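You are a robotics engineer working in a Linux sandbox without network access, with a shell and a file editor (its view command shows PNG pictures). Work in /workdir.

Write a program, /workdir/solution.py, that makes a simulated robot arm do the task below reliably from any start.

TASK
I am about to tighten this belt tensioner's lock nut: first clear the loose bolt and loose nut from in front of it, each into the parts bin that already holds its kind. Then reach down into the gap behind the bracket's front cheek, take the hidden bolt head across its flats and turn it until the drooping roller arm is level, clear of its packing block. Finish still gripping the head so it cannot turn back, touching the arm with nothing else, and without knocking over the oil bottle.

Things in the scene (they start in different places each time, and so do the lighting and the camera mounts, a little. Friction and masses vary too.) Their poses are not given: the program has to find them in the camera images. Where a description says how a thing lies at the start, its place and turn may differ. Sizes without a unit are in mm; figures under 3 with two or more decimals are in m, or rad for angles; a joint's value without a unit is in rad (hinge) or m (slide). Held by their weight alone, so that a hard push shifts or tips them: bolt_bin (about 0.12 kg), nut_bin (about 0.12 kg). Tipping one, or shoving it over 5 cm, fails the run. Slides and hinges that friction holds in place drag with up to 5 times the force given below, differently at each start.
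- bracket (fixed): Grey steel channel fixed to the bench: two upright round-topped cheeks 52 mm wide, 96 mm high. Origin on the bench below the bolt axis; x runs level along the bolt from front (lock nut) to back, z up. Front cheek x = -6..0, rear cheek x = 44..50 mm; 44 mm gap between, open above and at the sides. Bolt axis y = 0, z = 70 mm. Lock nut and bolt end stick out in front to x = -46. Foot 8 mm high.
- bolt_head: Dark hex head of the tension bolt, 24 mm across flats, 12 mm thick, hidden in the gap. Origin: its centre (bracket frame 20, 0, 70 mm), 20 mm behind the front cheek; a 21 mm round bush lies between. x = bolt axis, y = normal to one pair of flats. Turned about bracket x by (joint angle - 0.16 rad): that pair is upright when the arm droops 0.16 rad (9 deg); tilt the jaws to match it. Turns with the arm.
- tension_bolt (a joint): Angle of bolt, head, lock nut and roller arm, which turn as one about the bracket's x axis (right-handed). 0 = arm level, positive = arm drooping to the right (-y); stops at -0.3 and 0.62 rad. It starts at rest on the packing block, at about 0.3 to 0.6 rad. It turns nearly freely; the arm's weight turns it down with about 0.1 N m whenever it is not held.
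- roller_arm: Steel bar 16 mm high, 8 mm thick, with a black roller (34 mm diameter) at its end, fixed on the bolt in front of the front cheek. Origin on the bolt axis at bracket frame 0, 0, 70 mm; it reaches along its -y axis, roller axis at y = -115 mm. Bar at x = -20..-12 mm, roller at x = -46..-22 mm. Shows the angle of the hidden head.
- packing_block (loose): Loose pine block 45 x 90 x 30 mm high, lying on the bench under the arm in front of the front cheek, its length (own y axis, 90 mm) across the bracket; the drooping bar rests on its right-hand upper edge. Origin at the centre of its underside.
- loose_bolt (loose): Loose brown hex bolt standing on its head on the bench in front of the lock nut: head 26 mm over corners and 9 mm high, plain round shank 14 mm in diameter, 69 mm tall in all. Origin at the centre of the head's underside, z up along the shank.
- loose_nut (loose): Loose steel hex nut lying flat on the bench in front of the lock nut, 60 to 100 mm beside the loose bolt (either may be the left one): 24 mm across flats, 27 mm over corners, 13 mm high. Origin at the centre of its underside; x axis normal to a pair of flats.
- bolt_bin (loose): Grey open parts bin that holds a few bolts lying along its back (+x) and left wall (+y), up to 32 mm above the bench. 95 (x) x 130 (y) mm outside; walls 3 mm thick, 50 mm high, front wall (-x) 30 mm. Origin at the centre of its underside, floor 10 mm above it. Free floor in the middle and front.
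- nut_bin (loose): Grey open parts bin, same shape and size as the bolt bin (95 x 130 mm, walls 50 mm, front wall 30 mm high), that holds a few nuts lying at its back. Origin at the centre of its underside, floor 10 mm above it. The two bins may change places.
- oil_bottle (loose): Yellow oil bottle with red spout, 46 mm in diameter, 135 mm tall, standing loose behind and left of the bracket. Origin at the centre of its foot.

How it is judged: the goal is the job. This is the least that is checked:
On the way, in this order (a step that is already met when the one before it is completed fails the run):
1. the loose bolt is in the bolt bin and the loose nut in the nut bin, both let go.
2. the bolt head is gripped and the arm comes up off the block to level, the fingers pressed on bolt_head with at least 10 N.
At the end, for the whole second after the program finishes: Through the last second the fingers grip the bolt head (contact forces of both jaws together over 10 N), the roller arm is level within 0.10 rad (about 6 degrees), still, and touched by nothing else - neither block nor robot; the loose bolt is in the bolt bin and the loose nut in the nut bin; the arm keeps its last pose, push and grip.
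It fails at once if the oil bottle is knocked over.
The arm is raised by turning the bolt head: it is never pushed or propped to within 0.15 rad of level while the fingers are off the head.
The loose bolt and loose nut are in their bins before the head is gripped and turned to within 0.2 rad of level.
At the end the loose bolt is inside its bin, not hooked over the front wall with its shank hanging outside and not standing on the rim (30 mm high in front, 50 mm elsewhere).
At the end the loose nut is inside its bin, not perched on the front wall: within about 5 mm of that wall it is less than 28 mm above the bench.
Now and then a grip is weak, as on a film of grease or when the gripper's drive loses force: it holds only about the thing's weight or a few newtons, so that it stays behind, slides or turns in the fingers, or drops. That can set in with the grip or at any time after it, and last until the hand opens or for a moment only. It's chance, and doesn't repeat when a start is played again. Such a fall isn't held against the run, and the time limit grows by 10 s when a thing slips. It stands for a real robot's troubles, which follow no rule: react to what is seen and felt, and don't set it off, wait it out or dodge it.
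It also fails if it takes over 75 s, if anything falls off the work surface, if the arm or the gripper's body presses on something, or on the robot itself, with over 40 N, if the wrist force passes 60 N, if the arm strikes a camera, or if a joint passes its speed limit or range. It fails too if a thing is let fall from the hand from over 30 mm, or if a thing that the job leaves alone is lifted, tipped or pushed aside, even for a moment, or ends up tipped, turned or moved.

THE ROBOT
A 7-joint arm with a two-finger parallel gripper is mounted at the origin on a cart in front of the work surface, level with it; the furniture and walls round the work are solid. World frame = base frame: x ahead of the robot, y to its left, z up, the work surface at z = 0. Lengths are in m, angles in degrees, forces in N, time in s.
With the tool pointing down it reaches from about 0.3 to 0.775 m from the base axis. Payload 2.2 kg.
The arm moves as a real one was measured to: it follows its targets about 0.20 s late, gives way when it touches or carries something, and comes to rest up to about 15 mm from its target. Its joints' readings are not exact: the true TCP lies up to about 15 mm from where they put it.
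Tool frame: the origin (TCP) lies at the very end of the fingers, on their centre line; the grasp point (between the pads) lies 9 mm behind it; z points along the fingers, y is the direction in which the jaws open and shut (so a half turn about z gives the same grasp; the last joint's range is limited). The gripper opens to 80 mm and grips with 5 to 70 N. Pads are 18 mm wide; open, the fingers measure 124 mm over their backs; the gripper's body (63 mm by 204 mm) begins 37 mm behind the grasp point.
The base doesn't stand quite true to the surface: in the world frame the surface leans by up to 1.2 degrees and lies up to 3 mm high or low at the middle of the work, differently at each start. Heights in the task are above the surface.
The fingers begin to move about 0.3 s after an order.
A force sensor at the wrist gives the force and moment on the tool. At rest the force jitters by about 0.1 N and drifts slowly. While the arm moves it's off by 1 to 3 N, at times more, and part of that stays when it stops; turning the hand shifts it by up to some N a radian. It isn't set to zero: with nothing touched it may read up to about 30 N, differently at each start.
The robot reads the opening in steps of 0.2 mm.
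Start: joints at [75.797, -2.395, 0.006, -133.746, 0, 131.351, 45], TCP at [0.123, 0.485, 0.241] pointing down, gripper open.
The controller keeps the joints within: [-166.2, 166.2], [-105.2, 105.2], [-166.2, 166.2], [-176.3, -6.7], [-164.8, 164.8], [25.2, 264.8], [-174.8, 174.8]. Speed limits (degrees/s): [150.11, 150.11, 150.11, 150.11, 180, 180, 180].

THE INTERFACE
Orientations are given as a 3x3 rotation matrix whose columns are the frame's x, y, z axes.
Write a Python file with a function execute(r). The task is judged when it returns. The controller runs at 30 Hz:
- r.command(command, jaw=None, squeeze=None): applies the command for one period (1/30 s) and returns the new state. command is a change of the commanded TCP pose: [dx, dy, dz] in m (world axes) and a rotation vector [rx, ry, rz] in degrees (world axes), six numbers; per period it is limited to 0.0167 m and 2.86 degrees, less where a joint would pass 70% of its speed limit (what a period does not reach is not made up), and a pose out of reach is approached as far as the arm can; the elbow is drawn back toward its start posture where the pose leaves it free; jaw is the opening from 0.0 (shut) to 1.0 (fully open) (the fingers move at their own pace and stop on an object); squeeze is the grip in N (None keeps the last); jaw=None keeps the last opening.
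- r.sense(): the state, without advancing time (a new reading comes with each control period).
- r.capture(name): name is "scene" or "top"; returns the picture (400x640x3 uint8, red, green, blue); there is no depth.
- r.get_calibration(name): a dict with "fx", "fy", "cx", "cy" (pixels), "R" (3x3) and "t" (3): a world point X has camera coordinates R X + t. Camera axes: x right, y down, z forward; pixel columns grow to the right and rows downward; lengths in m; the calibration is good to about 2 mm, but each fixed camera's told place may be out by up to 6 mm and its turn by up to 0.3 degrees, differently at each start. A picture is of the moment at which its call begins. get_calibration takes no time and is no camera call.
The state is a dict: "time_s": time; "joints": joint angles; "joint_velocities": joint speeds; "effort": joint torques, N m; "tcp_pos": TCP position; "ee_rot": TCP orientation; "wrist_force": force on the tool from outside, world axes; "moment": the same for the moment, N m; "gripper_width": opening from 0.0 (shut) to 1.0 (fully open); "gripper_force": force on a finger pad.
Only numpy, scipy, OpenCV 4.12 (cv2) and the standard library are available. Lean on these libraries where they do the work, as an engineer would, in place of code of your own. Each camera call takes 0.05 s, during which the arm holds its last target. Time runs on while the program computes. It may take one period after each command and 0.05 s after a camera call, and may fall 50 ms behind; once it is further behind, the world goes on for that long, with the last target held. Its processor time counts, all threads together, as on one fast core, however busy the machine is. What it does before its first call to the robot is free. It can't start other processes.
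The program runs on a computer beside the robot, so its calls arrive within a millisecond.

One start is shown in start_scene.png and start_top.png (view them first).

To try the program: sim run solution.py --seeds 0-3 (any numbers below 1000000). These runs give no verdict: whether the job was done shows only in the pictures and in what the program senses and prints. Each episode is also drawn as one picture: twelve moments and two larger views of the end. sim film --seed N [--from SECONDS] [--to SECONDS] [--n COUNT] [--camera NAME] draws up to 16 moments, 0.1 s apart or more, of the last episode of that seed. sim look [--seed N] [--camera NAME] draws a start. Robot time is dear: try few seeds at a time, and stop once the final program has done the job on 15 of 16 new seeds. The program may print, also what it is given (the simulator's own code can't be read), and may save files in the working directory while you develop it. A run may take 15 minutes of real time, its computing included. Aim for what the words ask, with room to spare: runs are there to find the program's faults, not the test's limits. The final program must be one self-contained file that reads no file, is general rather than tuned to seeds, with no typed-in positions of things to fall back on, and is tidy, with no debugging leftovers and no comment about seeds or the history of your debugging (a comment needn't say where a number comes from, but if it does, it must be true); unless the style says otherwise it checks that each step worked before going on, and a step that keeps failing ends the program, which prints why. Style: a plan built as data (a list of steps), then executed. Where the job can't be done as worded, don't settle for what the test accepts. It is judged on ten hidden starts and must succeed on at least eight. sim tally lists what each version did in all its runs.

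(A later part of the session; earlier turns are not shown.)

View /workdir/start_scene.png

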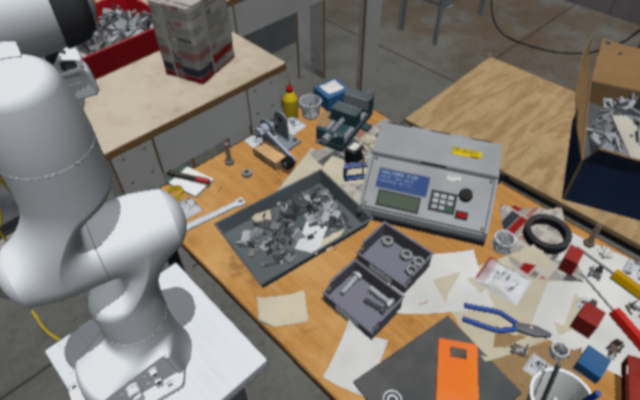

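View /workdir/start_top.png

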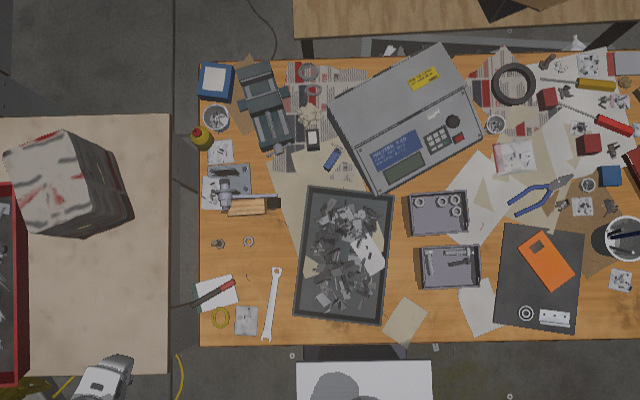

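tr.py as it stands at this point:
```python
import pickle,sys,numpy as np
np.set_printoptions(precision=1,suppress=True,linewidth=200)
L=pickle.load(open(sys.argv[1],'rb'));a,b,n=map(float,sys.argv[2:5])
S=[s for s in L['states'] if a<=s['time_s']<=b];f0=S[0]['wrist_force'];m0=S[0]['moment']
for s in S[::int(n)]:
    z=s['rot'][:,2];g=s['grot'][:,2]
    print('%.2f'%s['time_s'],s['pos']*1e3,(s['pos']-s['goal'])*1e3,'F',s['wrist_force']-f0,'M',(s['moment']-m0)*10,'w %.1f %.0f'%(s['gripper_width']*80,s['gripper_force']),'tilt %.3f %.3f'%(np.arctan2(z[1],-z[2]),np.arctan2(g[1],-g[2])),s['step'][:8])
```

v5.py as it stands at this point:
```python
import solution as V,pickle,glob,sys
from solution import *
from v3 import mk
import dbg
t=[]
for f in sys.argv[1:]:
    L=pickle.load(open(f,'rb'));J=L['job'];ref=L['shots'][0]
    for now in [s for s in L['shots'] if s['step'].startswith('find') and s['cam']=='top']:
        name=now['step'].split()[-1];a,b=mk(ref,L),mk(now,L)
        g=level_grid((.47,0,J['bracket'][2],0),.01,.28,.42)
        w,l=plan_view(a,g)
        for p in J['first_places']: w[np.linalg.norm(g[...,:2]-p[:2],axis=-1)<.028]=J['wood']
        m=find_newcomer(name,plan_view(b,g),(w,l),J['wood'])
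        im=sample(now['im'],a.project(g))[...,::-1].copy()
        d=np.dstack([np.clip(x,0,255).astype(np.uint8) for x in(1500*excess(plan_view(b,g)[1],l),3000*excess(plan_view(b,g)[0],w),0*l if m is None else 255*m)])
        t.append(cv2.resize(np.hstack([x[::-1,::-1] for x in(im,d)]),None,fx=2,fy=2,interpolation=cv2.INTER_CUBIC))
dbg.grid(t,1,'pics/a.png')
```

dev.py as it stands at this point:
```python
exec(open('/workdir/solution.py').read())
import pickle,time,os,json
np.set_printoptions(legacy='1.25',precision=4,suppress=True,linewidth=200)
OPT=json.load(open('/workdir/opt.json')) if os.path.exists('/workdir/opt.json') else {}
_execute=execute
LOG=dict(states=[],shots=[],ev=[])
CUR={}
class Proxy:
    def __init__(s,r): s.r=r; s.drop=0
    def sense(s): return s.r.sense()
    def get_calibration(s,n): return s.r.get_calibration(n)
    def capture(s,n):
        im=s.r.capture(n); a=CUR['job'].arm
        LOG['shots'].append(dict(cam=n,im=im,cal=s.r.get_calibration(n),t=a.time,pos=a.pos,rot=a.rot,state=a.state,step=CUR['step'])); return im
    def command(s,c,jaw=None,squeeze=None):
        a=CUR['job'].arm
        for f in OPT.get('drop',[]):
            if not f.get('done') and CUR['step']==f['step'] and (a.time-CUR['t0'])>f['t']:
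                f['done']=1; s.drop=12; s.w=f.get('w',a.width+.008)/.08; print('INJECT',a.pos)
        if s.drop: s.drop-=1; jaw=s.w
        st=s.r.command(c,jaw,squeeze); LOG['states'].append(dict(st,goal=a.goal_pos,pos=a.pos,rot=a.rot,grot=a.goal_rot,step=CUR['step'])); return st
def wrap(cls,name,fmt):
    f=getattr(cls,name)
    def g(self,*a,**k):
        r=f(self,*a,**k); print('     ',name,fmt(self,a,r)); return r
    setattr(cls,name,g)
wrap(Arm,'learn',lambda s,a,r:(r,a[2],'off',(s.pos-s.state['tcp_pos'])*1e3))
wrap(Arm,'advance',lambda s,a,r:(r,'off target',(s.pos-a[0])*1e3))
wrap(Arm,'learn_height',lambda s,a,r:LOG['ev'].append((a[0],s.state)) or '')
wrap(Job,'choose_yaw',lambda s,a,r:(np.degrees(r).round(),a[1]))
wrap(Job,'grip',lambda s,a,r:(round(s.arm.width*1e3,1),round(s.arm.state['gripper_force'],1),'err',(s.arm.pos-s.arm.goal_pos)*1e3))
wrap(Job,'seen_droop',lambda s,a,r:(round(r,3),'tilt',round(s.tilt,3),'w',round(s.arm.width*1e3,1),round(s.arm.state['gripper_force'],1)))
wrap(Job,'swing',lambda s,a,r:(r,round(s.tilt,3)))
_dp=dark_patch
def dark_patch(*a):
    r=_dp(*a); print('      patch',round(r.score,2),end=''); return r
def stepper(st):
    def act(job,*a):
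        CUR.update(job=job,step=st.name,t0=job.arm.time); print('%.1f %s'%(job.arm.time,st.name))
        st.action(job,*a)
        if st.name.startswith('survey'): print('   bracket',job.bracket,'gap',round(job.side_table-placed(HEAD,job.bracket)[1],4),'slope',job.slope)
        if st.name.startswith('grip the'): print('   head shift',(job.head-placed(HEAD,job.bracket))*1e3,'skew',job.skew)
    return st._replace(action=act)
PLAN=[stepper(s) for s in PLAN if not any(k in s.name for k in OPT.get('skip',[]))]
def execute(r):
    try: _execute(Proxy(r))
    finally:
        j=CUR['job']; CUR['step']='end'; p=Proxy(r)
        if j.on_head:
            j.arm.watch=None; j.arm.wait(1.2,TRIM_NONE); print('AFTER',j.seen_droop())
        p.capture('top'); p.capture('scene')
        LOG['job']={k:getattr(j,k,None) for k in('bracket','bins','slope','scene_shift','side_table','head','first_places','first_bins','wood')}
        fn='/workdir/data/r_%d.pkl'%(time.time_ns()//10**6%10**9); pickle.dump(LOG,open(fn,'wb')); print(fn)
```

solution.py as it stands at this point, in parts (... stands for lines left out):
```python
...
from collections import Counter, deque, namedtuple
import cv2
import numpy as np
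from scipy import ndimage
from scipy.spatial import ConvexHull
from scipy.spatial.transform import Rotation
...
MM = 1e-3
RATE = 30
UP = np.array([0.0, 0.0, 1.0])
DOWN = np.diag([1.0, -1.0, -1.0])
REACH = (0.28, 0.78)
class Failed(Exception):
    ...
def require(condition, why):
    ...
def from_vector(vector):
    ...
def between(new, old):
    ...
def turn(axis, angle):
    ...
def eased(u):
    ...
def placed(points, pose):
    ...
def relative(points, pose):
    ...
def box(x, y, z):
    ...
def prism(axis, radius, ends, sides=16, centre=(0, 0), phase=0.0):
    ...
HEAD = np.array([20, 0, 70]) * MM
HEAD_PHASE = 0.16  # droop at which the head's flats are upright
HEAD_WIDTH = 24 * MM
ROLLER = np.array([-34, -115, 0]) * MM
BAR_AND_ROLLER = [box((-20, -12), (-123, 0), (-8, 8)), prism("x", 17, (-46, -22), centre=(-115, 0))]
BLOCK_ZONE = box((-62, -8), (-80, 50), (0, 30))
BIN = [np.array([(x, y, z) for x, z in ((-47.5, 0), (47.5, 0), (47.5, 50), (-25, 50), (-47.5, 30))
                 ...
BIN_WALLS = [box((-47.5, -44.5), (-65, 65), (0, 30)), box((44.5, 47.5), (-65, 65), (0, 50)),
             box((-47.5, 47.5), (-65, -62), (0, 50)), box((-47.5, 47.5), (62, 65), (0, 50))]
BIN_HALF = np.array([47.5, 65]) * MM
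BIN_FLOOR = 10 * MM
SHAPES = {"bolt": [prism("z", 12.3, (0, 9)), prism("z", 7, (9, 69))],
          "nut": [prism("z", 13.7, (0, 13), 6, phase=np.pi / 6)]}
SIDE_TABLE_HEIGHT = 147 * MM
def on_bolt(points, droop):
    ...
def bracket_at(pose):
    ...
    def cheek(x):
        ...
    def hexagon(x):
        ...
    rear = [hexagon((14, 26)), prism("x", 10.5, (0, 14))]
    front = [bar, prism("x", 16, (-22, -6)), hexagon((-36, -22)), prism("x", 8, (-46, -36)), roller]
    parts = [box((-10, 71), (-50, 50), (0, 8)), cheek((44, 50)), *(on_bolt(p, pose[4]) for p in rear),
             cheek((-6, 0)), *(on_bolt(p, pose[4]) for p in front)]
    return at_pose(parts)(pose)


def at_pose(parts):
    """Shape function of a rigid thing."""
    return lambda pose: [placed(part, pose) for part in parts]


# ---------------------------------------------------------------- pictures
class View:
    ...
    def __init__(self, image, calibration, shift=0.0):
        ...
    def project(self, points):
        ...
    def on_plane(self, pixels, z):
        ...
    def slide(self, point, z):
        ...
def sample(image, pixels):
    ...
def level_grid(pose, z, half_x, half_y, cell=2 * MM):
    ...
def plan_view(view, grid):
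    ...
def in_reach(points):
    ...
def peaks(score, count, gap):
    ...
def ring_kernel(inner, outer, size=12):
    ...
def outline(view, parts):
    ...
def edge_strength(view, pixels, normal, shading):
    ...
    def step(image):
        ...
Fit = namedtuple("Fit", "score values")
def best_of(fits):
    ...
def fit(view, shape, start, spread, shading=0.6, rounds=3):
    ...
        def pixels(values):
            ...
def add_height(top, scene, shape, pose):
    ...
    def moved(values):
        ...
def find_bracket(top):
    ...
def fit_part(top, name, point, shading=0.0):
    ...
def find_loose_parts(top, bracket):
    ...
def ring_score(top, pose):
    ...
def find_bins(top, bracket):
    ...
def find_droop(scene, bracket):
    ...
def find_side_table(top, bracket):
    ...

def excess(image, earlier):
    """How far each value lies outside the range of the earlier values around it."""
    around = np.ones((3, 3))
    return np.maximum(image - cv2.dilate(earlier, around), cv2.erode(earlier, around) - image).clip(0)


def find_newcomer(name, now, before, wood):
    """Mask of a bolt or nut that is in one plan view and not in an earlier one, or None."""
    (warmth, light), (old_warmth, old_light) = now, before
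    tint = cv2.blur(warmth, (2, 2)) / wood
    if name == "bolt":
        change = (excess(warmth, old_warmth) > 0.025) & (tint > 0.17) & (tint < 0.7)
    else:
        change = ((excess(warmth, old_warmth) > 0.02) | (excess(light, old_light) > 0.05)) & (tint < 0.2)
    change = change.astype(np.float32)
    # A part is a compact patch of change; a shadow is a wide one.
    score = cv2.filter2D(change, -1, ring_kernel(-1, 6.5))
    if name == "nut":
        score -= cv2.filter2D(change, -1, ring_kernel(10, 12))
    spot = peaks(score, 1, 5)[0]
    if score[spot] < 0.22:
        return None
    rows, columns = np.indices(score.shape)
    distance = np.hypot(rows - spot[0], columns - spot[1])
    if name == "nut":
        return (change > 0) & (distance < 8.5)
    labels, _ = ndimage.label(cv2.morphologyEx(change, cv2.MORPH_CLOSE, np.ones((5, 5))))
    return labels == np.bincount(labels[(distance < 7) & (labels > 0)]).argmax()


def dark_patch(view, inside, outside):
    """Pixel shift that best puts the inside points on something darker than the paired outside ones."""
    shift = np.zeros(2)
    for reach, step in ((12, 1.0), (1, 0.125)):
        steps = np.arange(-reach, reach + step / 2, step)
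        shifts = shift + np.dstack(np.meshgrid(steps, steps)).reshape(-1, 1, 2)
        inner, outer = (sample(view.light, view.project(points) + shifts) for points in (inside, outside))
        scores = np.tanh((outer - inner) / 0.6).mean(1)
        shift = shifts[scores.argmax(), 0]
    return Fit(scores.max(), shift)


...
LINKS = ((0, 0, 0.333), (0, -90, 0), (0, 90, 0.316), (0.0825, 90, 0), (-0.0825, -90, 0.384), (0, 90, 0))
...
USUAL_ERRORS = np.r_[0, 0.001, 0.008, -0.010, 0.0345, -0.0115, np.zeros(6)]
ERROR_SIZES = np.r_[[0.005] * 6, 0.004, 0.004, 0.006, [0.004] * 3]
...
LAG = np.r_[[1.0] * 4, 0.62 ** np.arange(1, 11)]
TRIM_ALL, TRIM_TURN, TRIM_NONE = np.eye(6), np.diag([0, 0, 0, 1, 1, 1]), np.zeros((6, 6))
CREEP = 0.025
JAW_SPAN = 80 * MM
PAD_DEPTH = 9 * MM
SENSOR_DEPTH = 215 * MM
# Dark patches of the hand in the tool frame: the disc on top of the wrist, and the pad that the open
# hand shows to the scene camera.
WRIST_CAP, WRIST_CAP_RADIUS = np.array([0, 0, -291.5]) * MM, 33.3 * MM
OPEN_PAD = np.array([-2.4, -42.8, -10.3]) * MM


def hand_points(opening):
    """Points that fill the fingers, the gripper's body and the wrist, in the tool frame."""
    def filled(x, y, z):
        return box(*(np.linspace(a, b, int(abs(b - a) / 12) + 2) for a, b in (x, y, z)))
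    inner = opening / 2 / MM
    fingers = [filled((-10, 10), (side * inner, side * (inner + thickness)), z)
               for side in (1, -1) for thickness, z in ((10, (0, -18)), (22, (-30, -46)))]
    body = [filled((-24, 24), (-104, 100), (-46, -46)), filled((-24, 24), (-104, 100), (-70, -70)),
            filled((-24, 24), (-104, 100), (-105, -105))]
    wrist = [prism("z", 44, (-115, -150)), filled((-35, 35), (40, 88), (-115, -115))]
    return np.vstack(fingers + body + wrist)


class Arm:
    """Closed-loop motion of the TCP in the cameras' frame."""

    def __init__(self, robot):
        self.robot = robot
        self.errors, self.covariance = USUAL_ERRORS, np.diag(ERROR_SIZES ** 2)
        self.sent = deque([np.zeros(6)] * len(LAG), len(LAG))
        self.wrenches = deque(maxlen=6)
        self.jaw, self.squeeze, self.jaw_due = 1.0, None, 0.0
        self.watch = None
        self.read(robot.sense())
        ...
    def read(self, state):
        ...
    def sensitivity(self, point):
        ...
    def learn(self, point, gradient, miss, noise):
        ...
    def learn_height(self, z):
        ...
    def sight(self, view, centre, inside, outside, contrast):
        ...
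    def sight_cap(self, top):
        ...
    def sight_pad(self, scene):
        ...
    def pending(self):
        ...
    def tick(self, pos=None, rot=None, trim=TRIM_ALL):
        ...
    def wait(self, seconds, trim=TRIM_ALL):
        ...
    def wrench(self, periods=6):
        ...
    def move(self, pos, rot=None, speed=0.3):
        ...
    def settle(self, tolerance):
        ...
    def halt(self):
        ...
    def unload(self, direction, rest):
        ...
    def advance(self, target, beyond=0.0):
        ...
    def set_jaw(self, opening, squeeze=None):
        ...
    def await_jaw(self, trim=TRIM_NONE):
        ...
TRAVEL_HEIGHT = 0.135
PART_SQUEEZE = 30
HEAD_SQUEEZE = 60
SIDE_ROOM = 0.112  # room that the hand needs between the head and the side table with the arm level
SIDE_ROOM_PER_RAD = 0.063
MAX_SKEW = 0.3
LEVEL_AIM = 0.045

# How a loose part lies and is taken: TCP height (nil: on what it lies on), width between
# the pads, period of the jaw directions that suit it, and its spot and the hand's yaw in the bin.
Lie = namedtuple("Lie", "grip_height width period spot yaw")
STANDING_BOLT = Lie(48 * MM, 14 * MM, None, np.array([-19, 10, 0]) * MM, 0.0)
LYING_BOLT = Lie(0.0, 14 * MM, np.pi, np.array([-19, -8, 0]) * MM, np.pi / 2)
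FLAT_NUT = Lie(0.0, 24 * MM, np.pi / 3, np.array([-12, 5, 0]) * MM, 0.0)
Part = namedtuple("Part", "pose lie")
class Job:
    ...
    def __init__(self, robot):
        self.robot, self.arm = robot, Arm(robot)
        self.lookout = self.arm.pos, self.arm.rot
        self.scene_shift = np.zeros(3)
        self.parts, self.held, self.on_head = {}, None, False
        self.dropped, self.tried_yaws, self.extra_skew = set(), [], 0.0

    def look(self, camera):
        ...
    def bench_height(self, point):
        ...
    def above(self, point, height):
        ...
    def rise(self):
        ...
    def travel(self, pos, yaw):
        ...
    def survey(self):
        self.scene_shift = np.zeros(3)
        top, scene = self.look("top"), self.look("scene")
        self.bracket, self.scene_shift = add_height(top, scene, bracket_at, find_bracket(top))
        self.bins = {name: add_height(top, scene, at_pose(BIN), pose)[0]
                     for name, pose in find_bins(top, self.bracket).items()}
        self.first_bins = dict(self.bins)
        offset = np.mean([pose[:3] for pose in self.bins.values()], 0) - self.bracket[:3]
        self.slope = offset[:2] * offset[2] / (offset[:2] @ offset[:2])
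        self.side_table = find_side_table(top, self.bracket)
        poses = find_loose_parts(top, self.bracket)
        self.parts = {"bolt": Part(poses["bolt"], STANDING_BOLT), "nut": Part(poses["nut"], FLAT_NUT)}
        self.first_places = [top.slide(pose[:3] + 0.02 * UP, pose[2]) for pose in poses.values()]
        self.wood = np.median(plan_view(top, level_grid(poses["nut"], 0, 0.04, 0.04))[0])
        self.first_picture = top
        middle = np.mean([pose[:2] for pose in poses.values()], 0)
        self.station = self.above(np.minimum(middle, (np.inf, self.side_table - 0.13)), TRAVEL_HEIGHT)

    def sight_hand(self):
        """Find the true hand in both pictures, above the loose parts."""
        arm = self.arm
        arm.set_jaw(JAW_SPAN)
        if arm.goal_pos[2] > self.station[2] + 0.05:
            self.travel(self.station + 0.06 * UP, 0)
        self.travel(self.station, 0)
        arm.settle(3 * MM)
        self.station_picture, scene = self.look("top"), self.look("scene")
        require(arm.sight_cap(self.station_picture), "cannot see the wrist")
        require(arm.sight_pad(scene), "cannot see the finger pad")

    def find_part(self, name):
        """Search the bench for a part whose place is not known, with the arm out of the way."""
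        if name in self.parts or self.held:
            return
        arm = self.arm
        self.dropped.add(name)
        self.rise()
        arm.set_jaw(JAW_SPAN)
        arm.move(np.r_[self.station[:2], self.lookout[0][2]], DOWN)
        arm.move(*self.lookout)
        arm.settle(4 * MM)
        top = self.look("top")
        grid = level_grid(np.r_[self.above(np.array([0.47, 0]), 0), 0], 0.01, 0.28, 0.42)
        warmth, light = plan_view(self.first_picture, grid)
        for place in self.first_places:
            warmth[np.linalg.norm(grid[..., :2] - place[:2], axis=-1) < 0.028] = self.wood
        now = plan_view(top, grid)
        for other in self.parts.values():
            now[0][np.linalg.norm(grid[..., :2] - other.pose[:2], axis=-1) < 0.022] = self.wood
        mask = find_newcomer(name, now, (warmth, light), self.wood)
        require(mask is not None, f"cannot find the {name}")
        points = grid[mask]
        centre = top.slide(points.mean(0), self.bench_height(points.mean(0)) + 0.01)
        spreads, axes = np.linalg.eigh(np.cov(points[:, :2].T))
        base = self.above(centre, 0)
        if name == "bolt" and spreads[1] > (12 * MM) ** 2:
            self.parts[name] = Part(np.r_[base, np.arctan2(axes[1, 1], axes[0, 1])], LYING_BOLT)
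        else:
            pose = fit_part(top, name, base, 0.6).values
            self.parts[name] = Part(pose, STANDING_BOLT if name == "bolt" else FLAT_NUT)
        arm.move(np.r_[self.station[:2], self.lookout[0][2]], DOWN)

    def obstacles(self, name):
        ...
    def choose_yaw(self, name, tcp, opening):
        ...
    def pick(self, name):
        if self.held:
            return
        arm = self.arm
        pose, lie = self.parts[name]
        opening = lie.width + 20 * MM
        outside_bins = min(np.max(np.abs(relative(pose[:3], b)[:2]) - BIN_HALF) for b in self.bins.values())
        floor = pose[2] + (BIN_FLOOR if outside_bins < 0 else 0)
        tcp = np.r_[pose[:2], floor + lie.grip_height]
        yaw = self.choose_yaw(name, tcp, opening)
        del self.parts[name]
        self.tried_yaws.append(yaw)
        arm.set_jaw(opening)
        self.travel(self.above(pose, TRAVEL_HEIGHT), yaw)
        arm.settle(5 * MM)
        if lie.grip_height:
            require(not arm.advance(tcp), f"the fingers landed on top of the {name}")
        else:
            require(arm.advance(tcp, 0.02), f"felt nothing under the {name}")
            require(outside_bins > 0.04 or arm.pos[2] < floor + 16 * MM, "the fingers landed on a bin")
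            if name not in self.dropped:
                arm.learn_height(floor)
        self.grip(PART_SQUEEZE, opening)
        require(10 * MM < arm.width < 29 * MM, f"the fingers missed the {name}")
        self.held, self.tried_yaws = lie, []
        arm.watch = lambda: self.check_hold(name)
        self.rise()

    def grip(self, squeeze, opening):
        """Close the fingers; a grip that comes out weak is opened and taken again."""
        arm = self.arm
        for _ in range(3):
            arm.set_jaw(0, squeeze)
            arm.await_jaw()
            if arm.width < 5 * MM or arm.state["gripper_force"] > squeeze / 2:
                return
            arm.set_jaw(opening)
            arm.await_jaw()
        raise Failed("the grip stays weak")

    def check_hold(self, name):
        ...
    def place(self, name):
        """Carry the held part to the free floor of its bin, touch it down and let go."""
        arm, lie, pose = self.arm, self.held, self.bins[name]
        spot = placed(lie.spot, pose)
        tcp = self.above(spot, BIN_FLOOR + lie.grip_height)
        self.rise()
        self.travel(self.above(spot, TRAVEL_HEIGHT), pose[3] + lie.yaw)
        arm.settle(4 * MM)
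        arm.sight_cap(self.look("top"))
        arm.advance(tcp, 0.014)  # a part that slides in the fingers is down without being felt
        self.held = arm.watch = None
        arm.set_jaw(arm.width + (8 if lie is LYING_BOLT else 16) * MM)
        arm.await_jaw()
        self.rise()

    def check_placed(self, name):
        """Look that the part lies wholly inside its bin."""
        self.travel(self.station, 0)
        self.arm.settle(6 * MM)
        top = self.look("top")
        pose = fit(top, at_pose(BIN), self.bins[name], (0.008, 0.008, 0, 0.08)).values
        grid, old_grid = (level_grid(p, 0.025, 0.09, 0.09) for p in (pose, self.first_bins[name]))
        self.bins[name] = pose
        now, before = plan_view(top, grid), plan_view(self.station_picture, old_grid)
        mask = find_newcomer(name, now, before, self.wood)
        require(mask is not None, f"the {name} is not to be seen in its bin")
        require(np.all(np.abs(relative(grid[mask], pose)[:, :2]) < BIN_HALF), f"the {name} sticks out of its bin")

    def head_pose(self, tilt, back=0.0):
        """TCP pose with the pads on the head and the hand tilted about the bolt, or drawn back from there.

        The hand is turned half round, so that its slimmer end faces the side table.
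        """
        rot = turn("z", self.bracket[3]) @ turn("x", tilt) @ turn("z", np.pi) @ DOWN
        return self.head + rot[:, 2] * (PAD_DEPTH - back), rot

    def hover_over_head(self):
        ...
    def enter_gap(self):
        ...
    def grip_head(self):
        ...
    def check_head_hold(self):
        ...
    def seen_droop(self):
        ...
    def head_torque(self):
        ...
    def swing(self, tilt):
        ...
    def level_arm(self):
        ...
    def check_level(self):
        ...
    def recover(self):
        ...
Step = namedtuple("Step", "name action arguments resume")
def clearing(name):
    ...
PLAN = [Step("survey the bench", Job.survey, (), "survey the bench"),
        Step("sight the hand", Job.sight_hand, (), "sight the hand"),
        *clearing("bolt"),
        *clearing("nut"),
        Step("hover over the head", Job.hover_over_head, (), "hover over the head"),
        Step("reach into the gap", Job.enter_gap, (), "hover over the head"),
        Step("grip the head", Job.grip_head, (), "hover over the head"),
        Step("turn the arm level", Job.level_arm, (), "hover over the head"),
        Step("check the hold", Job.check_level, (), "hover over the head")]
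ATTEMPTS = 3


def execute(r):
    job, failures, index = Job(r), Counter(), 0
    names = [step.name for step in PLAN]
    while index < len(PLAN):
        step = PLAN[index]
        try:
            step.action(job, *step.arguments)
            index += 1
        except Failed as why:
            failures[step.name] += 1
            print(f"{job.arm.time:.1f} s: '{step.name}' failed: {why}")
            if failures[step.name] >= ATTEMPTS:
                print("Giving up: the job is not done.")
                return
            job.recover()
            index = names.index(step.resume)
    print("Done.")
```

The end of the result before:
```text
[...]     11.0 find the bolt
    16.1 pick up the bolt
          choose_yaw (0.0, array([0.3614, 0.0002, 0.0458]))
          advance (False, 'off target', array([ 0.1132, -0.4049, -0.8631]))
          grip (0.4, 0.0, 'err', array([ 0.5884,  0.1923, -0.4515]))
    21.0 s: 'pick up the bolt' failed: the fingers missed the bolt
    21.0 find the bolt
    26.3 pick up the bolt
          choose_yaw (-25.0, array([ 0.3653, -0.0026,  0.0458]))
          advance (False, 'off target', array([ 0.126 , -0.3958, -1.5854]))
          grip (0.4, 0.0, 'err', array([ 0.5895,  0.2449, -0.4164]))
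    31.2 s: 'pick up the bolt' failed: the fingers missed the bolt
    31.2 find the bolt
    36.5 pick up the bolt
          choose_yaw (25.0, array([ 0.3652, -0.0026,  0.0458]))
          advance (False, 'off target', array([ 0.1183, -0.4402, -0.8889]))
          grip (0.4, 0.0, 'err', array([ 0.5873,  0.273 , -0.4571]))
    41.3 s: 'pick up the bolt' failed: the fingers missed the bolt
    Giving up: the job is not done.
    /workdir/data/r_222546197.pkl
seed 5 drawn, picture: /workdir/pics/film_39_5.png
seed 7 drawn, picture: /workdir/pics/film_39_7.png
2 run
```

```bash
cd /workdir; sed -i "s/fx=2,fy=2/fx=1.1,fy=1.1/; s/dbg.grid(t,1/dbg.grid(t,2/" v5.py; python3 v5.py data/r_222546197.pkl data/r_222408534.pkl;python3 tr.py data/r_222408534.pkl 19.7 20.6 2; ls data | tail -4
```

View /workdir/pics/a.png

View /workdir/pics/film_39_5.png

```text
19.73 [ 521.3 -137.3   83.1] [-0.6  0.1 28.2] F [0. 0. 0.] M [0. 0. 0.] w 33.9 0 tilt -0.004 -0.000 pick up 
19.79 [ 520.7 -137.3   74.9] [-1.3  0.1 25.5] F [0.  0.8 0.2] M [-0.  -0.   0.1] w 33.9 0 tilt -0.004 -0.000 pick up 
19.86 [ 519.9 -137.2   67.2] [-2.   0.1 22.2] F [0.9 0.4 0.3] M [ 0.1 -0.   0. ] w 33.9 0 tilt -0.004 -0.000 pick up 
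19.93 [ 519.  -137.2   60. ] [-2.9  0.2 18.6] F [1.3 1.1 0.3] M [ 0.2  0.1 -0. ] w 33.9 0 tilt -0.004 -0.000 pick up 
19.99 [ 518.3 -137.1   53.7] [-3.6  0.2 15.2] F [-1.8  1.6 10.5] M [-0.4  7.5 -0.6] w 33.9 5 tilt -0.004 -0.000 pick up 
20.06 [ 519.9 -137.3   53.6] [-1.  -0.   4.6] F [-0.5  0.7  7.2] M [-0.9  4.6 -0.6] w 33.9 3 tilt -0.004 -0.001 pick up 
20.12 [ 520.7 -137.4   53.7] [-0.2 -0.1  4.7] F [0.1 1.4 3.5] M [ 0.7  2.4 -0.4] w 33.9 2 tilt -0.003 -0.001 pick up 
20.19 [ 521.2 -137.6   54. ] [ 0.3 -0.3  5. ] F [0.2 1.1 2.9] M [-0.4  1.8 -0.2] w 33.9 1 tilt -0.002 -0.001 pick up 
20.26 [ 521.2 -137.6   54. ] [ 0.   0.  -0.5] F [-0.2  1.1  4.2] M [-0.3  3.1 -0.4] w 33.9 2 tilt -0.001 -0.001 pick up 
20.32 [ 521.3 -137.6   53.9] [ 0.  -0.  -1.5] F [-0.3  1.   4.5] M [-0.3  3.3 -0.4] w 33.9 2 tilt -0.000 -0.001 pick up 
20.39 [ 521.4 -137.6   54. ] [ 0.2 -0.  -2.5] F [0.1 1.  3.7] M [-0.4  2.6 -0.3] w 33.9 2 tilt 0.001 -0.001 pick up 
20.46 [ 521.6 -137.6   54.1] [ 0.4 -0.  -3.4] F [0.2 1.1 3.5] M [-0.3  2.5 -0.4] w 33.9 1 tilt 0.001 -0.001 pick up 
20.52 [ 521.8 -137.6   54.1] [ 0.5 -0.  -4.4] F [0.4 0.9 2.8] M [-0.5  2.2 -0.2] w 33.9 1 tilt 0.002 -0.001 pick up 
20.59 [ 521.9 -137.6   54.2] [ 0.7 -0.  -5.3] F [0.5 0.7 2.5] M [-0.4  1.9 -0.2] w 33.9 1 tilt 0.003 -0.001 pick up 
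r_222227833.pkl
r_222232835.pkl
r_222408534.pkl
r_222546197.pkl
```

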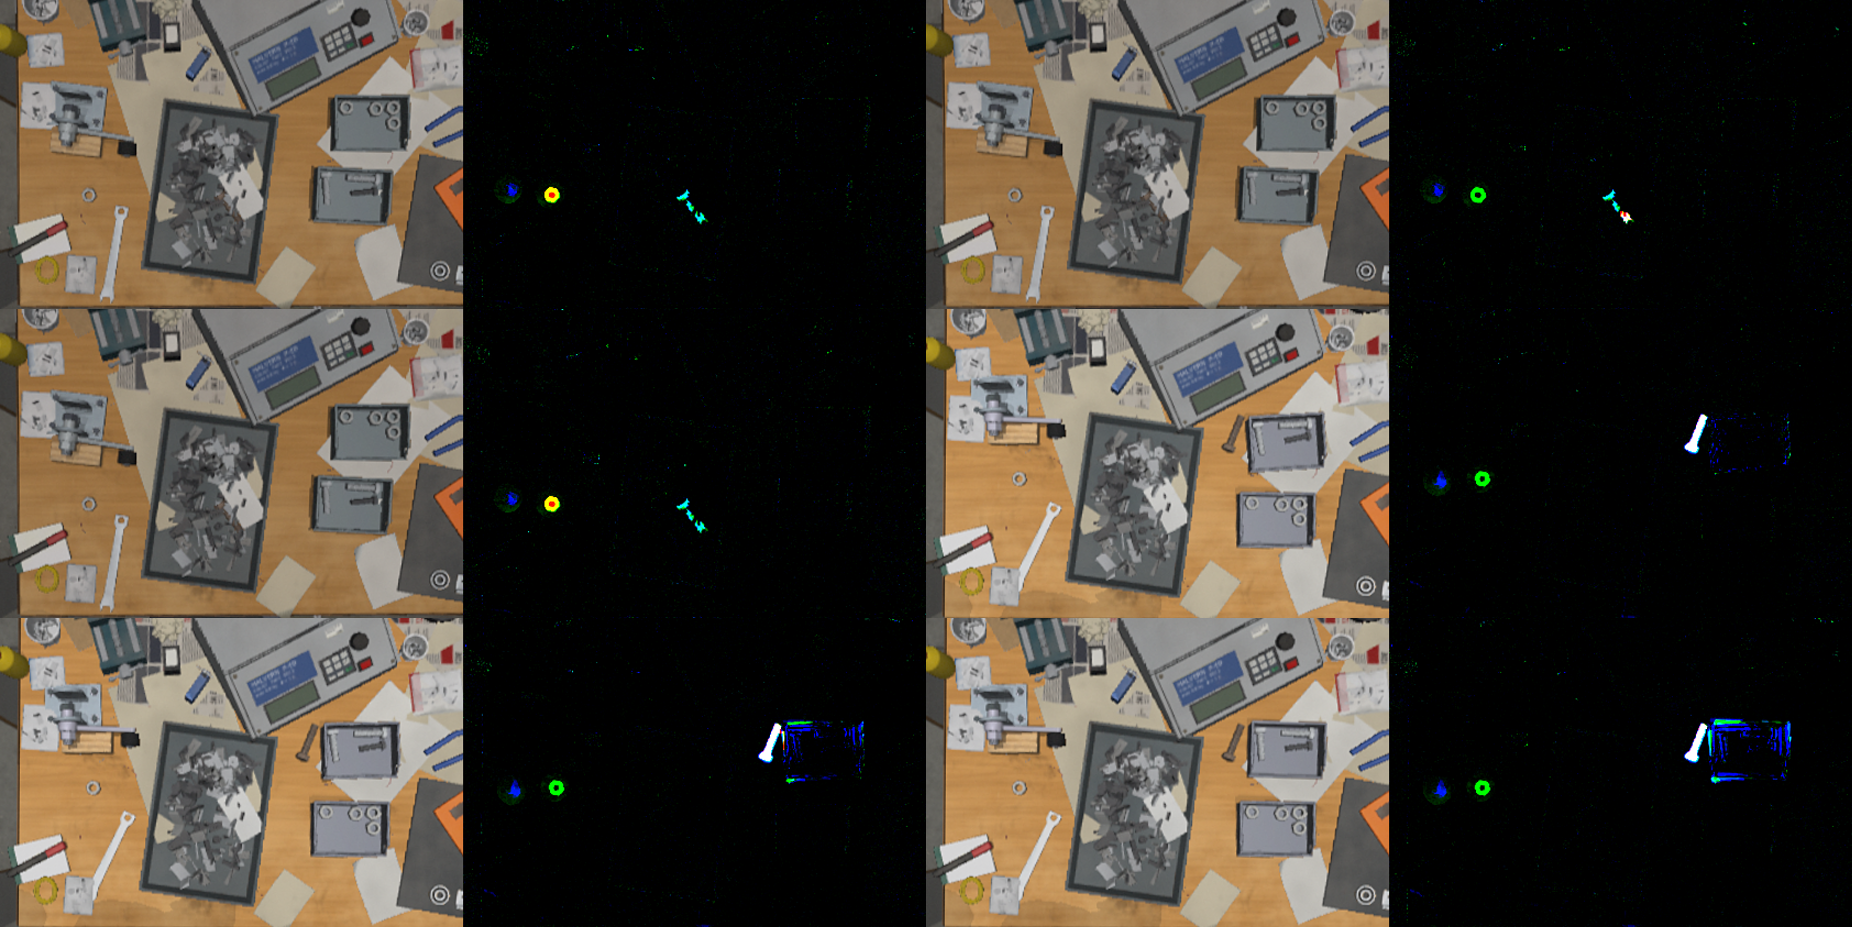

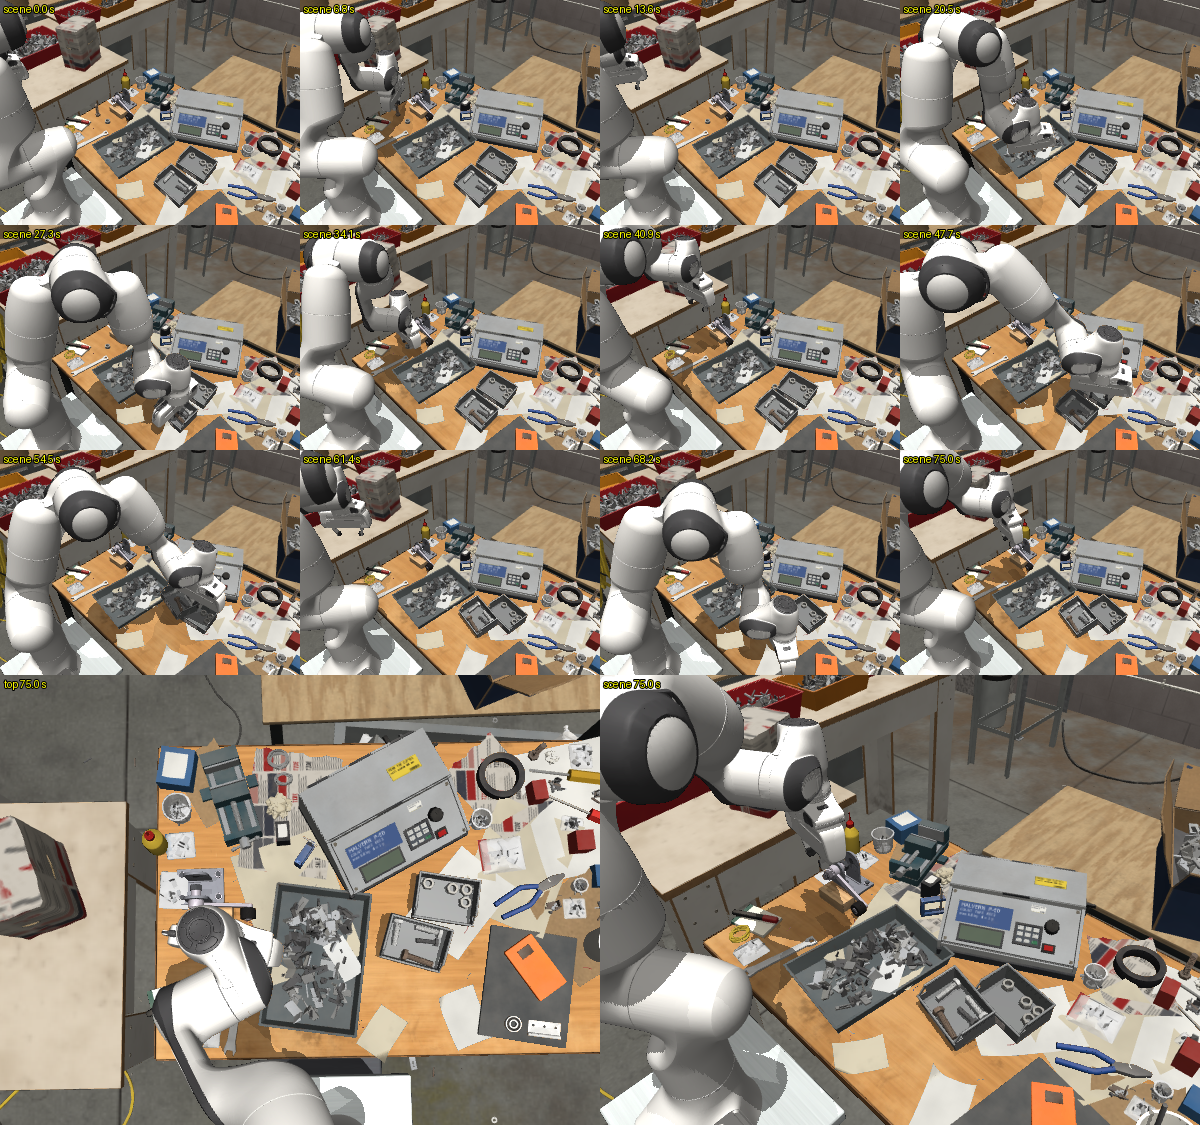

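```bash
cd /workdir; python3 - <<'E'
s=open('solution.py').read()
def rep(a,b,n=1):
    global s
    assert s.count(a)>=1,a
    s=s.replace(a,b)
def span(a,b,new):
    global s
    i=s.index(a); j=s.index(b,i); s=s[:i]+new+s[j:]
span("def find_newcomer","def dark_patch",'''def changes(name, now, before, wood):
    """Cells of a plan view that differ from an earlier one and have the colour of the bolt or the nut."""
    (warmth, light), (old_warmth, old_light) = now, before
    tint = cv2.blur(warmth, (2, 2)) / wood
    if name == "bolt":
        return (excess(warmth, old_warmth) > 0.025) & (tint > 0.17) & (tint < 0.7)
    return ((excess(warmth, old_warmth) > 0.025) | (excess(light, old_light) > 0.06)) & (tint < 0.2)


def find_newcomer(name, changed):
    """Mask of the changed cells that belong to the part, which may be partly hidden."""
    changed = changed & (cv2.blur(changed.astype(np.float32), (3, 3)) > 0.3)
    cells = changed.astype(np.float32)
    score = cv2.filter2D(cells, -1, ring_kernel(-1, 6.5))
    if name == "nut":  # the nut is a compact patch of change, a shadow a wide one
        score -= cv2.filter2D(cells, -1, ring_kernel(10, 12))
    spot = peaks(score, 1, 5)[0]
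    require(score[spot] > 0.06, f"the {name} is not to be seen")
    rows, columns = np.indices(score.shape)
    distance = np.hypot(rows - spot[0], columns - spot[1])
    if name == "nut":
        return changed & (distance < 8.5)
    labels, _ = ndimage.label(cv2.dilate(cells, np.ones((9, 9))))
    return changed & (labels == labels[changed][distance[changed].argmin()]) & (distance < 36)


''')
span("def hand_points","class Arm",'''def hand_points(opening):
    """Points that fill the finger tips and the gap between them; the fingers' roots; the body and wrist."""
    def filled(x, y, z, pitch=12):
        return box(*(np.linspace(a, b, int(np.ceil(abs(b - a) / pitch)) + 1) for a, b in (x, y, z)))
    inner = opening / 2 / MM
    tips = filled((-10, 10), (-inner - 13, inner + 13), (-3, -3), 3)
    roots = [filled((-10, 10), (side * inner, side * (inner + 22)), (-30, -46)) for side in (1, -1)]
    body = [filled((-24, 24), (-104, 100), (z, z)) for z in (-46, -70, -105)]
    wrist = [prism("z", 44, (-115, -150)), filled((-35, 35), (40, 88), (-115, -115))]
    return tips, np.vstack(roots), np.vstack(body + wrist)


def clearance(points, part):
    """Least distance from a convex part of each set of points, negative inside it."""
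    faces = np.unique(ConvexHull(part).equations.round(6), axis=0)
    return (points @ faces[:, :3].T + faces[:, 3]).max(-1).min(-1)


''')
span("# How a loose part lies","class Job",'''# A way to take a loose part: TCP height (nil: on what it lies on), width between the pads, the hand's
# yaws relative to the part that are square to it, and the part's spot and the hand's yaw in the bin.
Grasp = namedtuple("Grasp", "height width square spot yaw")
STANDING_BOLT = Grasp(48 * MM, 14 * MM, None, np.array([-19, 10, 0]) * MM, 0.0)
LYING_BOLT = Grasp(0.0, 14 * MM, np.pi * np.arange(-2, 3), np.array([-19, -8, 0]) * MM, np.pi / 2)
BOLT_BY_ENDS = Grasp(0.0, 69 * MM, np.pi * np.arange(-2.5, 3), np.array([-19, 0, 0]) * MM, 0.0)
FLAT_NUT = Grasp(0.0, 24 * MM, np.pi / 3 * np.arange(-4.5, 5), np.array([-12, 5, 0]) * MM, 0.0)
Part = namedtuple("Part", "pose grasps")


''')
rep('Part(poses["bolt"], STANDING_BOLT), "nut": Part(poses["nut"], FLAT_NUT)','Part(poses["bolt"], [STANDING_BOLT]), "nut": Part(poses["nut"], [FLAT_NUT])')
rep("        self.first_bins = dict(self.bins)\n","")
rep('''        self.station_picture, scene = self.look("top"), self.look("scene")
        require(arm.sight_cap(self.station_picture), "cannot see the wrist")
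''','''        top, scene = self.look("top"), self.look("scene")
        self.bins_picture, self.bins_then = top, dict(self.bins)
        require(arm.sight_cap(top), "cannot see the wrist")
''')
span("    def find_part","    def grip(self",'''    def changes_at_bins(self, name, top, grid):
        """Changes since the bins were last pictured, allowing for their having shifted."""
        now = plan_view(top, grid)
        changed = changes(name, now, plan_view(self.bins_picture, grid), self.wood)
        for kind, old_pose in self.bins_then.items():
            pose = self.bins[kind] = fit(top, at_pose(BIN), self.bins[kind], (0.015, 0.015, 0, 0.15)).values
            before = plan_view(self.bins_picture, placed(relative(grid, pose), old_pose))
            changed &= changes(name, now, before, self.wood) | (outside_bin(grid, pose) > 0.02)
        return changed

    def outside_bins(self, points):
        return np.min([outside_bin(points, pose) for pose in self.bins.values()], 0)

    def find_part(self, name):
        """Search the bench for a part whose place is not known, with the arm out of the way."""
        if name in self.parts or self.held:
            return
        arm, waypoint = self.arm, np.r_[self.station[:2], self.lookout[0][2]]
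        self.lost.add(name)
        self.rise()
        arm.set_jaw(JAW_SPAN)
        if arm.goal_pos[1] < self.station[1] + 0.1:
            arm.move(waypoint, DOWN, 0.4)
        arm.move(*self.lookout)
        arm.settle(6 * MM)
        top = self.look("top")
        grid = level_grid(np.r_[self.above(np.array([0.47, 0]), 0), 0], 0.01, 0.26, 0.42)
        warmth, light = plan_view(self.first_picture, grid)
        for place in self.first_places:
            warmth[np.linalg.norm(grid[..., :2] - place[:2], axis=-1) < 0.028] = self.wood
        changed = np.where(self.outside_bins(grid) < 0.03, self.changes_at_bins(name, top, grid),
                           changes(name, plan_view(top, grid), (warmth, light), self.wood))
        for other in self.parts.values():
            changed &= np.linalg.norm(grid[..., :2] - other.pose[:2], axis=-1) > 0.022
        points = grid[find_newcomer(name, changed)]
        axis = np.r_[np.linalg.eigh(np.cov(points[:, :2].T))[1][:, 1], 0]
        along = (points - points.mean(0)) @ axis
        centre = points.mean(0) + axis * (along.min() + along.max()) / 2
        base = self.above(top.slide(centre, self.bench_height(centre) + 0.01), 0)
        if name == "nut":
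            self.parts[name] = Part(fit_part(top, name, base, 0.6).values, [FLAT_NUT])
        elif np.ptp(along) < 42 * MM and len(points) > 90:
            self.parts[name] = Part(fit_part(top, name, base, 0.6).values, [STANDING_BOLT])
        else:
            self.parts[name] = Part(np.r_[base, np.arctan2(axis[1], axis[0])], [LYING_BOLT, BOLT_BY_ENDS])
        arm.move(waypoint, DOWN)

    def room_for_hand(self, tcp, yaws, opening):
        """Clearance of the upright hand at each yaw. The light bins may be nudged, but not stood on."""
        table = box((0, 800), (0, 300), (-100, SIDE_TABLE_HEIGHT / MM)) + (0, self.side_table, self.bracket[2])
        firm = [*bracket_at(self.bracket), placed(BLOCK_ZONE, self.bracket), table]
        for name, part in self.parts.items():
            firm += at_pose(SHAPES[name])(part.pose)
        walls = [wall for pose in self.bins.values() for wall in at_pose(BIN_WALLS)(pose)]
        rots = np.array([(turn("z", yaw) @ DOWN).T for yaw in yaws])
        tips, roots, body = (points @ rots + tcp for points in hand_points(opening))
        room = np.full(len(yaws), 15 * MM)
        for points, parts in ((np.hstack([tips, roots, body]), firm), (tips, walls)):
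            for part in parts:
                if np.linalg.norm(np.clip(tcp, part.min(0), part.max(0)) - tcp) < 0.13:
                    room = np.minimum(room, clearance(points, part))
        return room

    def choose_grasp(self, name, part, floor):
        """Grasp, opening and yaw for a pick: clear of everything, square to the part and soon reached."""
        for grasp in part.grasps:
            yaws = np.radians(np.arange(-75, 126, 5.0))
            square = yaws if grasp.square is None else part.pose[3] + grasp.square
            yaws = np.r_[yaws, square[(square > yaws[0]) & (square < yaws[-1])]]
            skew = np.abs(yaws[:, None] - square).min(1)
            allowed = skew < (0.1 if grasp is BOLT_BY_ENDS else 0.53)
            yaws, skew = yaws[allowed], skew[allowed]
            for spare in (0.036, 0.02, 0.012) if name in self.lost else (0.02,):
                opening = min(grasp.width + spare, JAW_SPAN)
                room = self.room_for_hand(np.r_[part.pose[:2], floor + grasp.height], yaws, opening)
                cost = -room / MM + 30 * skew ** 2 + np.abs(yaws) + 100 * (room < MM)
                for tried in self.tried_yaws:
                    cost += 4 * (np.abs(yaws - tried) < 0.6)
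                if room[cost.argmin()] >= MM:
                    return grasp, opening, yaws[cost.argmin()]
        raise Failed(f"there is no room for the hand round the {name}")

    def pick(self, name):
        if self.held:
            return
        arm, part = self.arm, self.parts.pop(name)
        outside = self.outside_bins(part.pose[:3])
        floor = part.pose[2] + (BIN_FLOOR if outside < 0 else 0)
        grasp, opening, yaw = self.choose_grasp(name, part, floor)
        tcp = np.r_[part.pose[:2], floor + grasp.height]
        self.tried_yaws.append(yaw)
        arm.set_jaw(opening)
        self.travel(self.above(tcp, TRAVEL_HEIGHT), yaw)
        arm.settle(5 * MM)
        if grasp.height:
            require(not arm.advance(tcp), f"the fingers landed on top of the {name}")
        else:
            require(arm.advance(tcp, 0.02), f"felt nothing under the {name}")
            require(arm.pos[2] < floor + (9 if outside < 0.03 else 20) * MM, "the fingers did not get down")
            if name not in self.lost:
                arm.learn_height(floor)
        self.grip(PART_SQUEEZE, opening)
        require(max(grasp.width - 12 * MM, 11 * MM) < arm.width < grasp.width + 14 * MM,
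                f"the fingers missed the {name}")
        self.held, self.tried_yaws = grasp, []
        arm.watch = lambda: self.check_hold(name)
        self.rise()

''')
rep("arm, lie, pose = self.arm, self.held","arm, grasp, pose = self.arm, self.held")
rep("lie.spot","grasp.spot");rep("lie.grip_height","grasp.height");rep("lie.yaw","grasp.yaw")
rep("arm.set_jaw(arm.width + (8 if lie is LYING_BOLT else 16) * MM)","arm.set_jaw(arm.width + (16 if grasp is STANDING_BOLT else 7) * MM)")
rep("self.dropped, self.tried_yaws","self.lost, self.tried_yaws")
span('''        top = self.look("top")
        pose = fit(top, at_pose(BIN), self.bins[name]''',"    def head_pose",'''        top, grid = self.look("top"), level_grid(self.bins[name], 0.025, 0.09, 0.09)
        points = grid[find_newcomer(name, self.changes_at_bins(name, top, grid))]
        require(np.percentile(outside_bin(points, self.bins[name]), 97) < 0, f"the {name} is not inside its bin")
        self.bins_picture, self.bins_then = top, dict(self.bins)

''')
rep('''def at_pose(parts):''','''def outside_bin(points, pose):
    """How far points lie outside a bin's outline, negative inside it."""
    return np.max(np.abs(relative(points, pose)[..., :2]) - BIN_HALF, -1)


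def at_pose(parts):''')
open('solution.py','w').write(s)
s=open('dev.py').read()
s=s.replace("wrap(Job,'choose_yaw',lambda s,a,r:(np.degrees(r).round(),a[1]))","wrap(Job,'choose_grasp',lambda s,a,r:(r[0].height,r[0].width,round(r[1],3),np.degrees(r[2]).round(),a[1].pose))")
s=s.replace("'first_bins',","'bins_then',")
s=s.replace("def execute(r):","_fn=find_newcomer\ndef find_newcomer(n,c):\n    LOG['ev'].append(('mask',c)); m=_fn(n,c); print('      newcomer',m.sum(),'of',c.sum()); return m\ndef execute(r):")
s=s.replace("        a=CUR['job'].arm\n        for f","        a=CUR['job'].arm\n        if a.time>73.5 and CUR['step']!='end': raise RuntimeError('late')\n        for f")
open('dev.py','w').write(s)
E
echo '{"drop":[{"step":"put the bolt in its bin","t":1.0},{"step":"put the nut in its bin","t":0.55}],"skip":["head","gap","level","hold"]}' > opt.json; sim run dev.py --seeds 4 | grep -v patch
echo '{"drop":[{"step":"put the bolt in its bin","t":0.6},{"step":"put the nut in its bin","t":0.7}],"skip":["head","gap","level","hold"]}' > opt.json; sim run dev.py --seeds 5,7 | grep -v patch
```

```text
seed 4: ran (44.54 s, 0.76 s of it while the program computed)
  peaks (forces smoothed over 0.04 s; joint_speed as a share of its limit): {'wrist_N': 5.56, 'joint_speed': 0.63}
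  printed:
    0.0 survey the bench
       bracket [0.56   0.2879 0.0063 0.0217 0.455 ] gap 0.1321 slope [-0.0014 -0.0056]
    0.0 sight the hand
    3.4 find the bolt
    3.4 pick up the bolt
          choose_grasp (0.048, 0.014, 0.034, -60.0, array([0.4366, 0.3298, 0.0063, 0.    ]))
          advance (False, 'off target', array([-0.2475,  0.5801, -0.7816]))
          grip (13.2, 29.7, 'err', array([ 0.5477,  0.4247, -0.085 ]))
    8.7 put the bolt in its bin
    INJECT [0.47   0.0836 0.1394]
    10.6 s: 'put the bolt in its bin' failed: the bolt slipped out of the fingers
    11.3 find the bolt
          newcomer 246 of 252
    16.6 pick up the bolt
          choose_grasp (0.0, 0.014, 0.034, -55.0, array([ 0.5253, -0.1351,  0.0087,  2.6746]))
          advance (True, 'off target', array([ 0.937 ,  0.023 , 20.6143]))
    20.9 s: 'pick up the bolt' failed: the fingers did not get down
    20.9 find the bolt
          newcomer 244 of 251
    26.7 pick up the bolt
          choose_grasp (0.0, 0.014, 0.034, 125.0, array([ 0.5253, -0.1351,  0.0087,  2.6743]))
          advance (True, 'off target', array([ 0.6463, -0.6385, 21.0478]))
    32.0 s: 'pick up the bolt' failed: the fingers did not get down
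    32.0 find the bolt
          newcomer 245 of 254
    38.7 pick up the bolt
          choose_grasp (0.0, 0.014, 0.034, -55.0, array([ 0.5253, -0.1351,  0.0087,  2.6764]))
          advance (True, 'off target', array([ 0.9599,  0.1618, 20.5513]))
    43.1 s: 'pick up the bolt' failed: the fingers did not get down
    Giving up: the job is not done.
    /workdir/data/r_222911050.pkl
seed 4 drawn, picture: /workdir/pics/film_40_4.png
1 run
seed 5: ran (73.68 s, 1.02 s of it while the program computed)
  peaks (forces smoothed over 0.04 s; joint_speed as a share of its limit): {'wrist_N': 13.11, 'joint_speed': 0.69}
  printed:
    0.0 survey the bench
       bracket [0.5321 0.2906 0.0027 0.0096 0.4118] gap 0.1268 slope [0.0014 0.0067]
    0.0 sight the hand
    3.4 find the bolt
    3.4 pick up the bolt
          choose_grasp (0.048, 0.014, 0.034, -60.0, array([0.418 , 0.3286, 0.0027, 0.    ]))
          advance (False, 'off target', array([-0.0158,  0.2651, -0.8231]))
          grip (13.2, 30.0, 'err', array([0.3124, 0.7032, 0.0323]))
    8.6 put the bolt in its bin
    INJECT [0.4167 0.2515 0.1303]
    10.2 s: 'put the bolt in its bin' failed: the bolt slipped out of the fingers
    10.8 find the bolt
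          newcomer 150 of 152
    15.9 pick up the bolt
          choose_grasp (0.0, 0.014, 0.05, 54.0, array([0.3606, 0.0142, 0.0006, 0.9389]))
          advance (True, 'off target', array([ 0.3273, -0.0259,  0.9231]))
          grip (13.2, 30.0, 'err', array([1.1022, 0.4428, 0.8481]))
    22.6 put the bolt in its bin
          advance (True, 'off target', array([ 1.5389, -1.0667,  6.7032]))
    28.6 check the bolt
          newcomer 212 of 221
    31.1 find the nut
    31.1 pick up the nut
          choose_grasp (0.0, 0.024, 0.044, -7.0, array([0.4177, 0.2528, 0.0027, 0.3997]))
          advance (True, 'off target', array([ 0.1222, -0.1069,  0.338 ]))
          learn (True, array([-0.0003]), 'off', array([-9.7165, -0.6928, -4.9396]))
          learn_height 
          grip (23.5, 30.0, 'err', array([1.277 , 1.875 , 0.9188]))
    36.9 put the nut in its bin
    INJECT [0.4404 0.1173 0.1326]
    38.6 s: 'put the nut in its bin' failed: the nut slipped out of the fingers
    39.3 find the nut
          newcomer 54 of 105
    44.5 pick up the nut
          choose_grasp (0.0, 0.024, 0.06, 80.0, array([ 0.5159, -0.1163, -0.    , -0.3815]))
          advance (True, 'off target', array([ 1.2611, -0.4665, 15.2163]))
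          grip (0.4, 0.0, 'err', array([1.156 , 0.9205, 0.2779]))
    50.5 s: 'pick up the nut' failed: the fingers missed the nut
    50.5 find the nut
          newcomer 53 of 105
    56.5 pick up the nut
          choose_grasp (0.0, 0.024, 0.06, -75.0, array([ 0.5157, -0.1163, -0.    , -0.3821]))
          advance (True, 'off target', array([ 1.1537, -0.274 , 22.3747]))
    60.7 s: 'pick up the nut' failed: the fingers did not get down
    60.7 find the nut
          newcomer 53 of 91
    66.4 pick up the nut
          choose_grasp (0.0, 0.024, 0.06, 80.0, array([ 0.5158, -0.1164, -0.    , -0.3747]))
          advance (True, 'off target', array([ 1.0668, -0.6736, 15.1942]))
          grip (0.4, 0.0, 'err', array([ 0.3881,  1.0614, -0.1795]))
    72.2 s: 'pick up the nut' failed: the fingers missed the nut
    Giving up: the job is not done.
    /workdir/data/r_223122217.pkl
seed 7: ran (60.93 s, 0.93 s of it while the program computed)
  peaks (forces smoothed over 0.04 s; joint_speed as a share of its limit): {'wrist_N': 12.79, 'joint_speed': 0.69}
  printed:
    0.0 survey the bench
       bracket [ 0.5268  0.2856  0.0032 -0.1244  0.4976] gap 0.137 slope [0.0022 0.0169]
    0.0 sight the hand
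    3.4 find the bolt
    3.4 pick up the bolt
          choose_grasp (0.048, 0.014, 0.034, -65.0, array([0.406 , 0.335 , 0.0032, 0.    ]))
          advance (False, 'off target', array([-0.1467,  0.2097, -0.8549]))
          grip (13.2, 30.0, 'err', array([0.4563, 0.7497, 0.0847]))
    8.8 put the bolt in its bin
    INJECT [0.4099 0.2573 0.1309]
    10.3 s: 'put the bolt in its bin' failed: the bolt slipped out of the fingers
    11.0 find the bolt
          newcomer 114 of 118
    16.0 pick up the bolt
          choose_grasp (0.0, 0.014, 0.05, 40.0, array([ 0.3725,  0.0042, -0.0019, -2.4475]))
          advance (True, 'off target', array([ 0.2096, -0.1909,  3.3039]))
          grip (13.2, 29.8, 'err', array([ 1.3648, -1.274 ,  0.3682]))
    22.5 put the bolt in its bin
          advance (True, 'off target', array([ 1.5355, -0.7822,  1.2263]))
    28.7 check the bolt
          newcomer 51 of 55
    31.1 s: 'check the bolt' failed: the bolt is not inside its bin
    31.1 find the bolt
          newcomer 53 of 57
    35.3 pick up the bolt
          choose_grasp (0.0, 0.014, 0.05, 85.0, array([ 0.4215, -0.2457, -0.006 ,  1.2471]))
          advance (True, 'off target', array([ 0.0597, -2.1228, 31.8785]))
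    39.5 s: 'pick up the bolt' failed: the fingers did not get down
    39.5 find the bolt
          newcomer 46 of 56
    45.4 pick up the bolt
          choose_grasp (0.0, 0.014, 0.034, 50.0, array([ 0.4207, -0.2407, -0.0059,  1.03  ]))
          advance (True, 'off target', array([ 0.6658, -2.0915, 30.7042]))
    49.5 s: 'pick up the bolt' failed: the fingers did not get down
    49.5 find the bolt
          newcomer 41 of 56
    55.4 pick up the bolt
          choose_grasp (0.0, 0.014, 0.034, 50.0, array([ 0.4209, -0.2377, -0.0059,  0.8989]))
          advance (True, 'off target', array([ 0.6933, -2.1376, 30.6926]))
    59.5 s: 'pick up the bolt' failed: the fingers did not get down
    Giving up: the job is not done.
    /workdir/data/r_223147380.pkl
seed 5 drawn, picture: /workdir/pics/film_42_5.png
seed 7 drawn, picture: /workdir/pics/film_42_7.png
2 run
```

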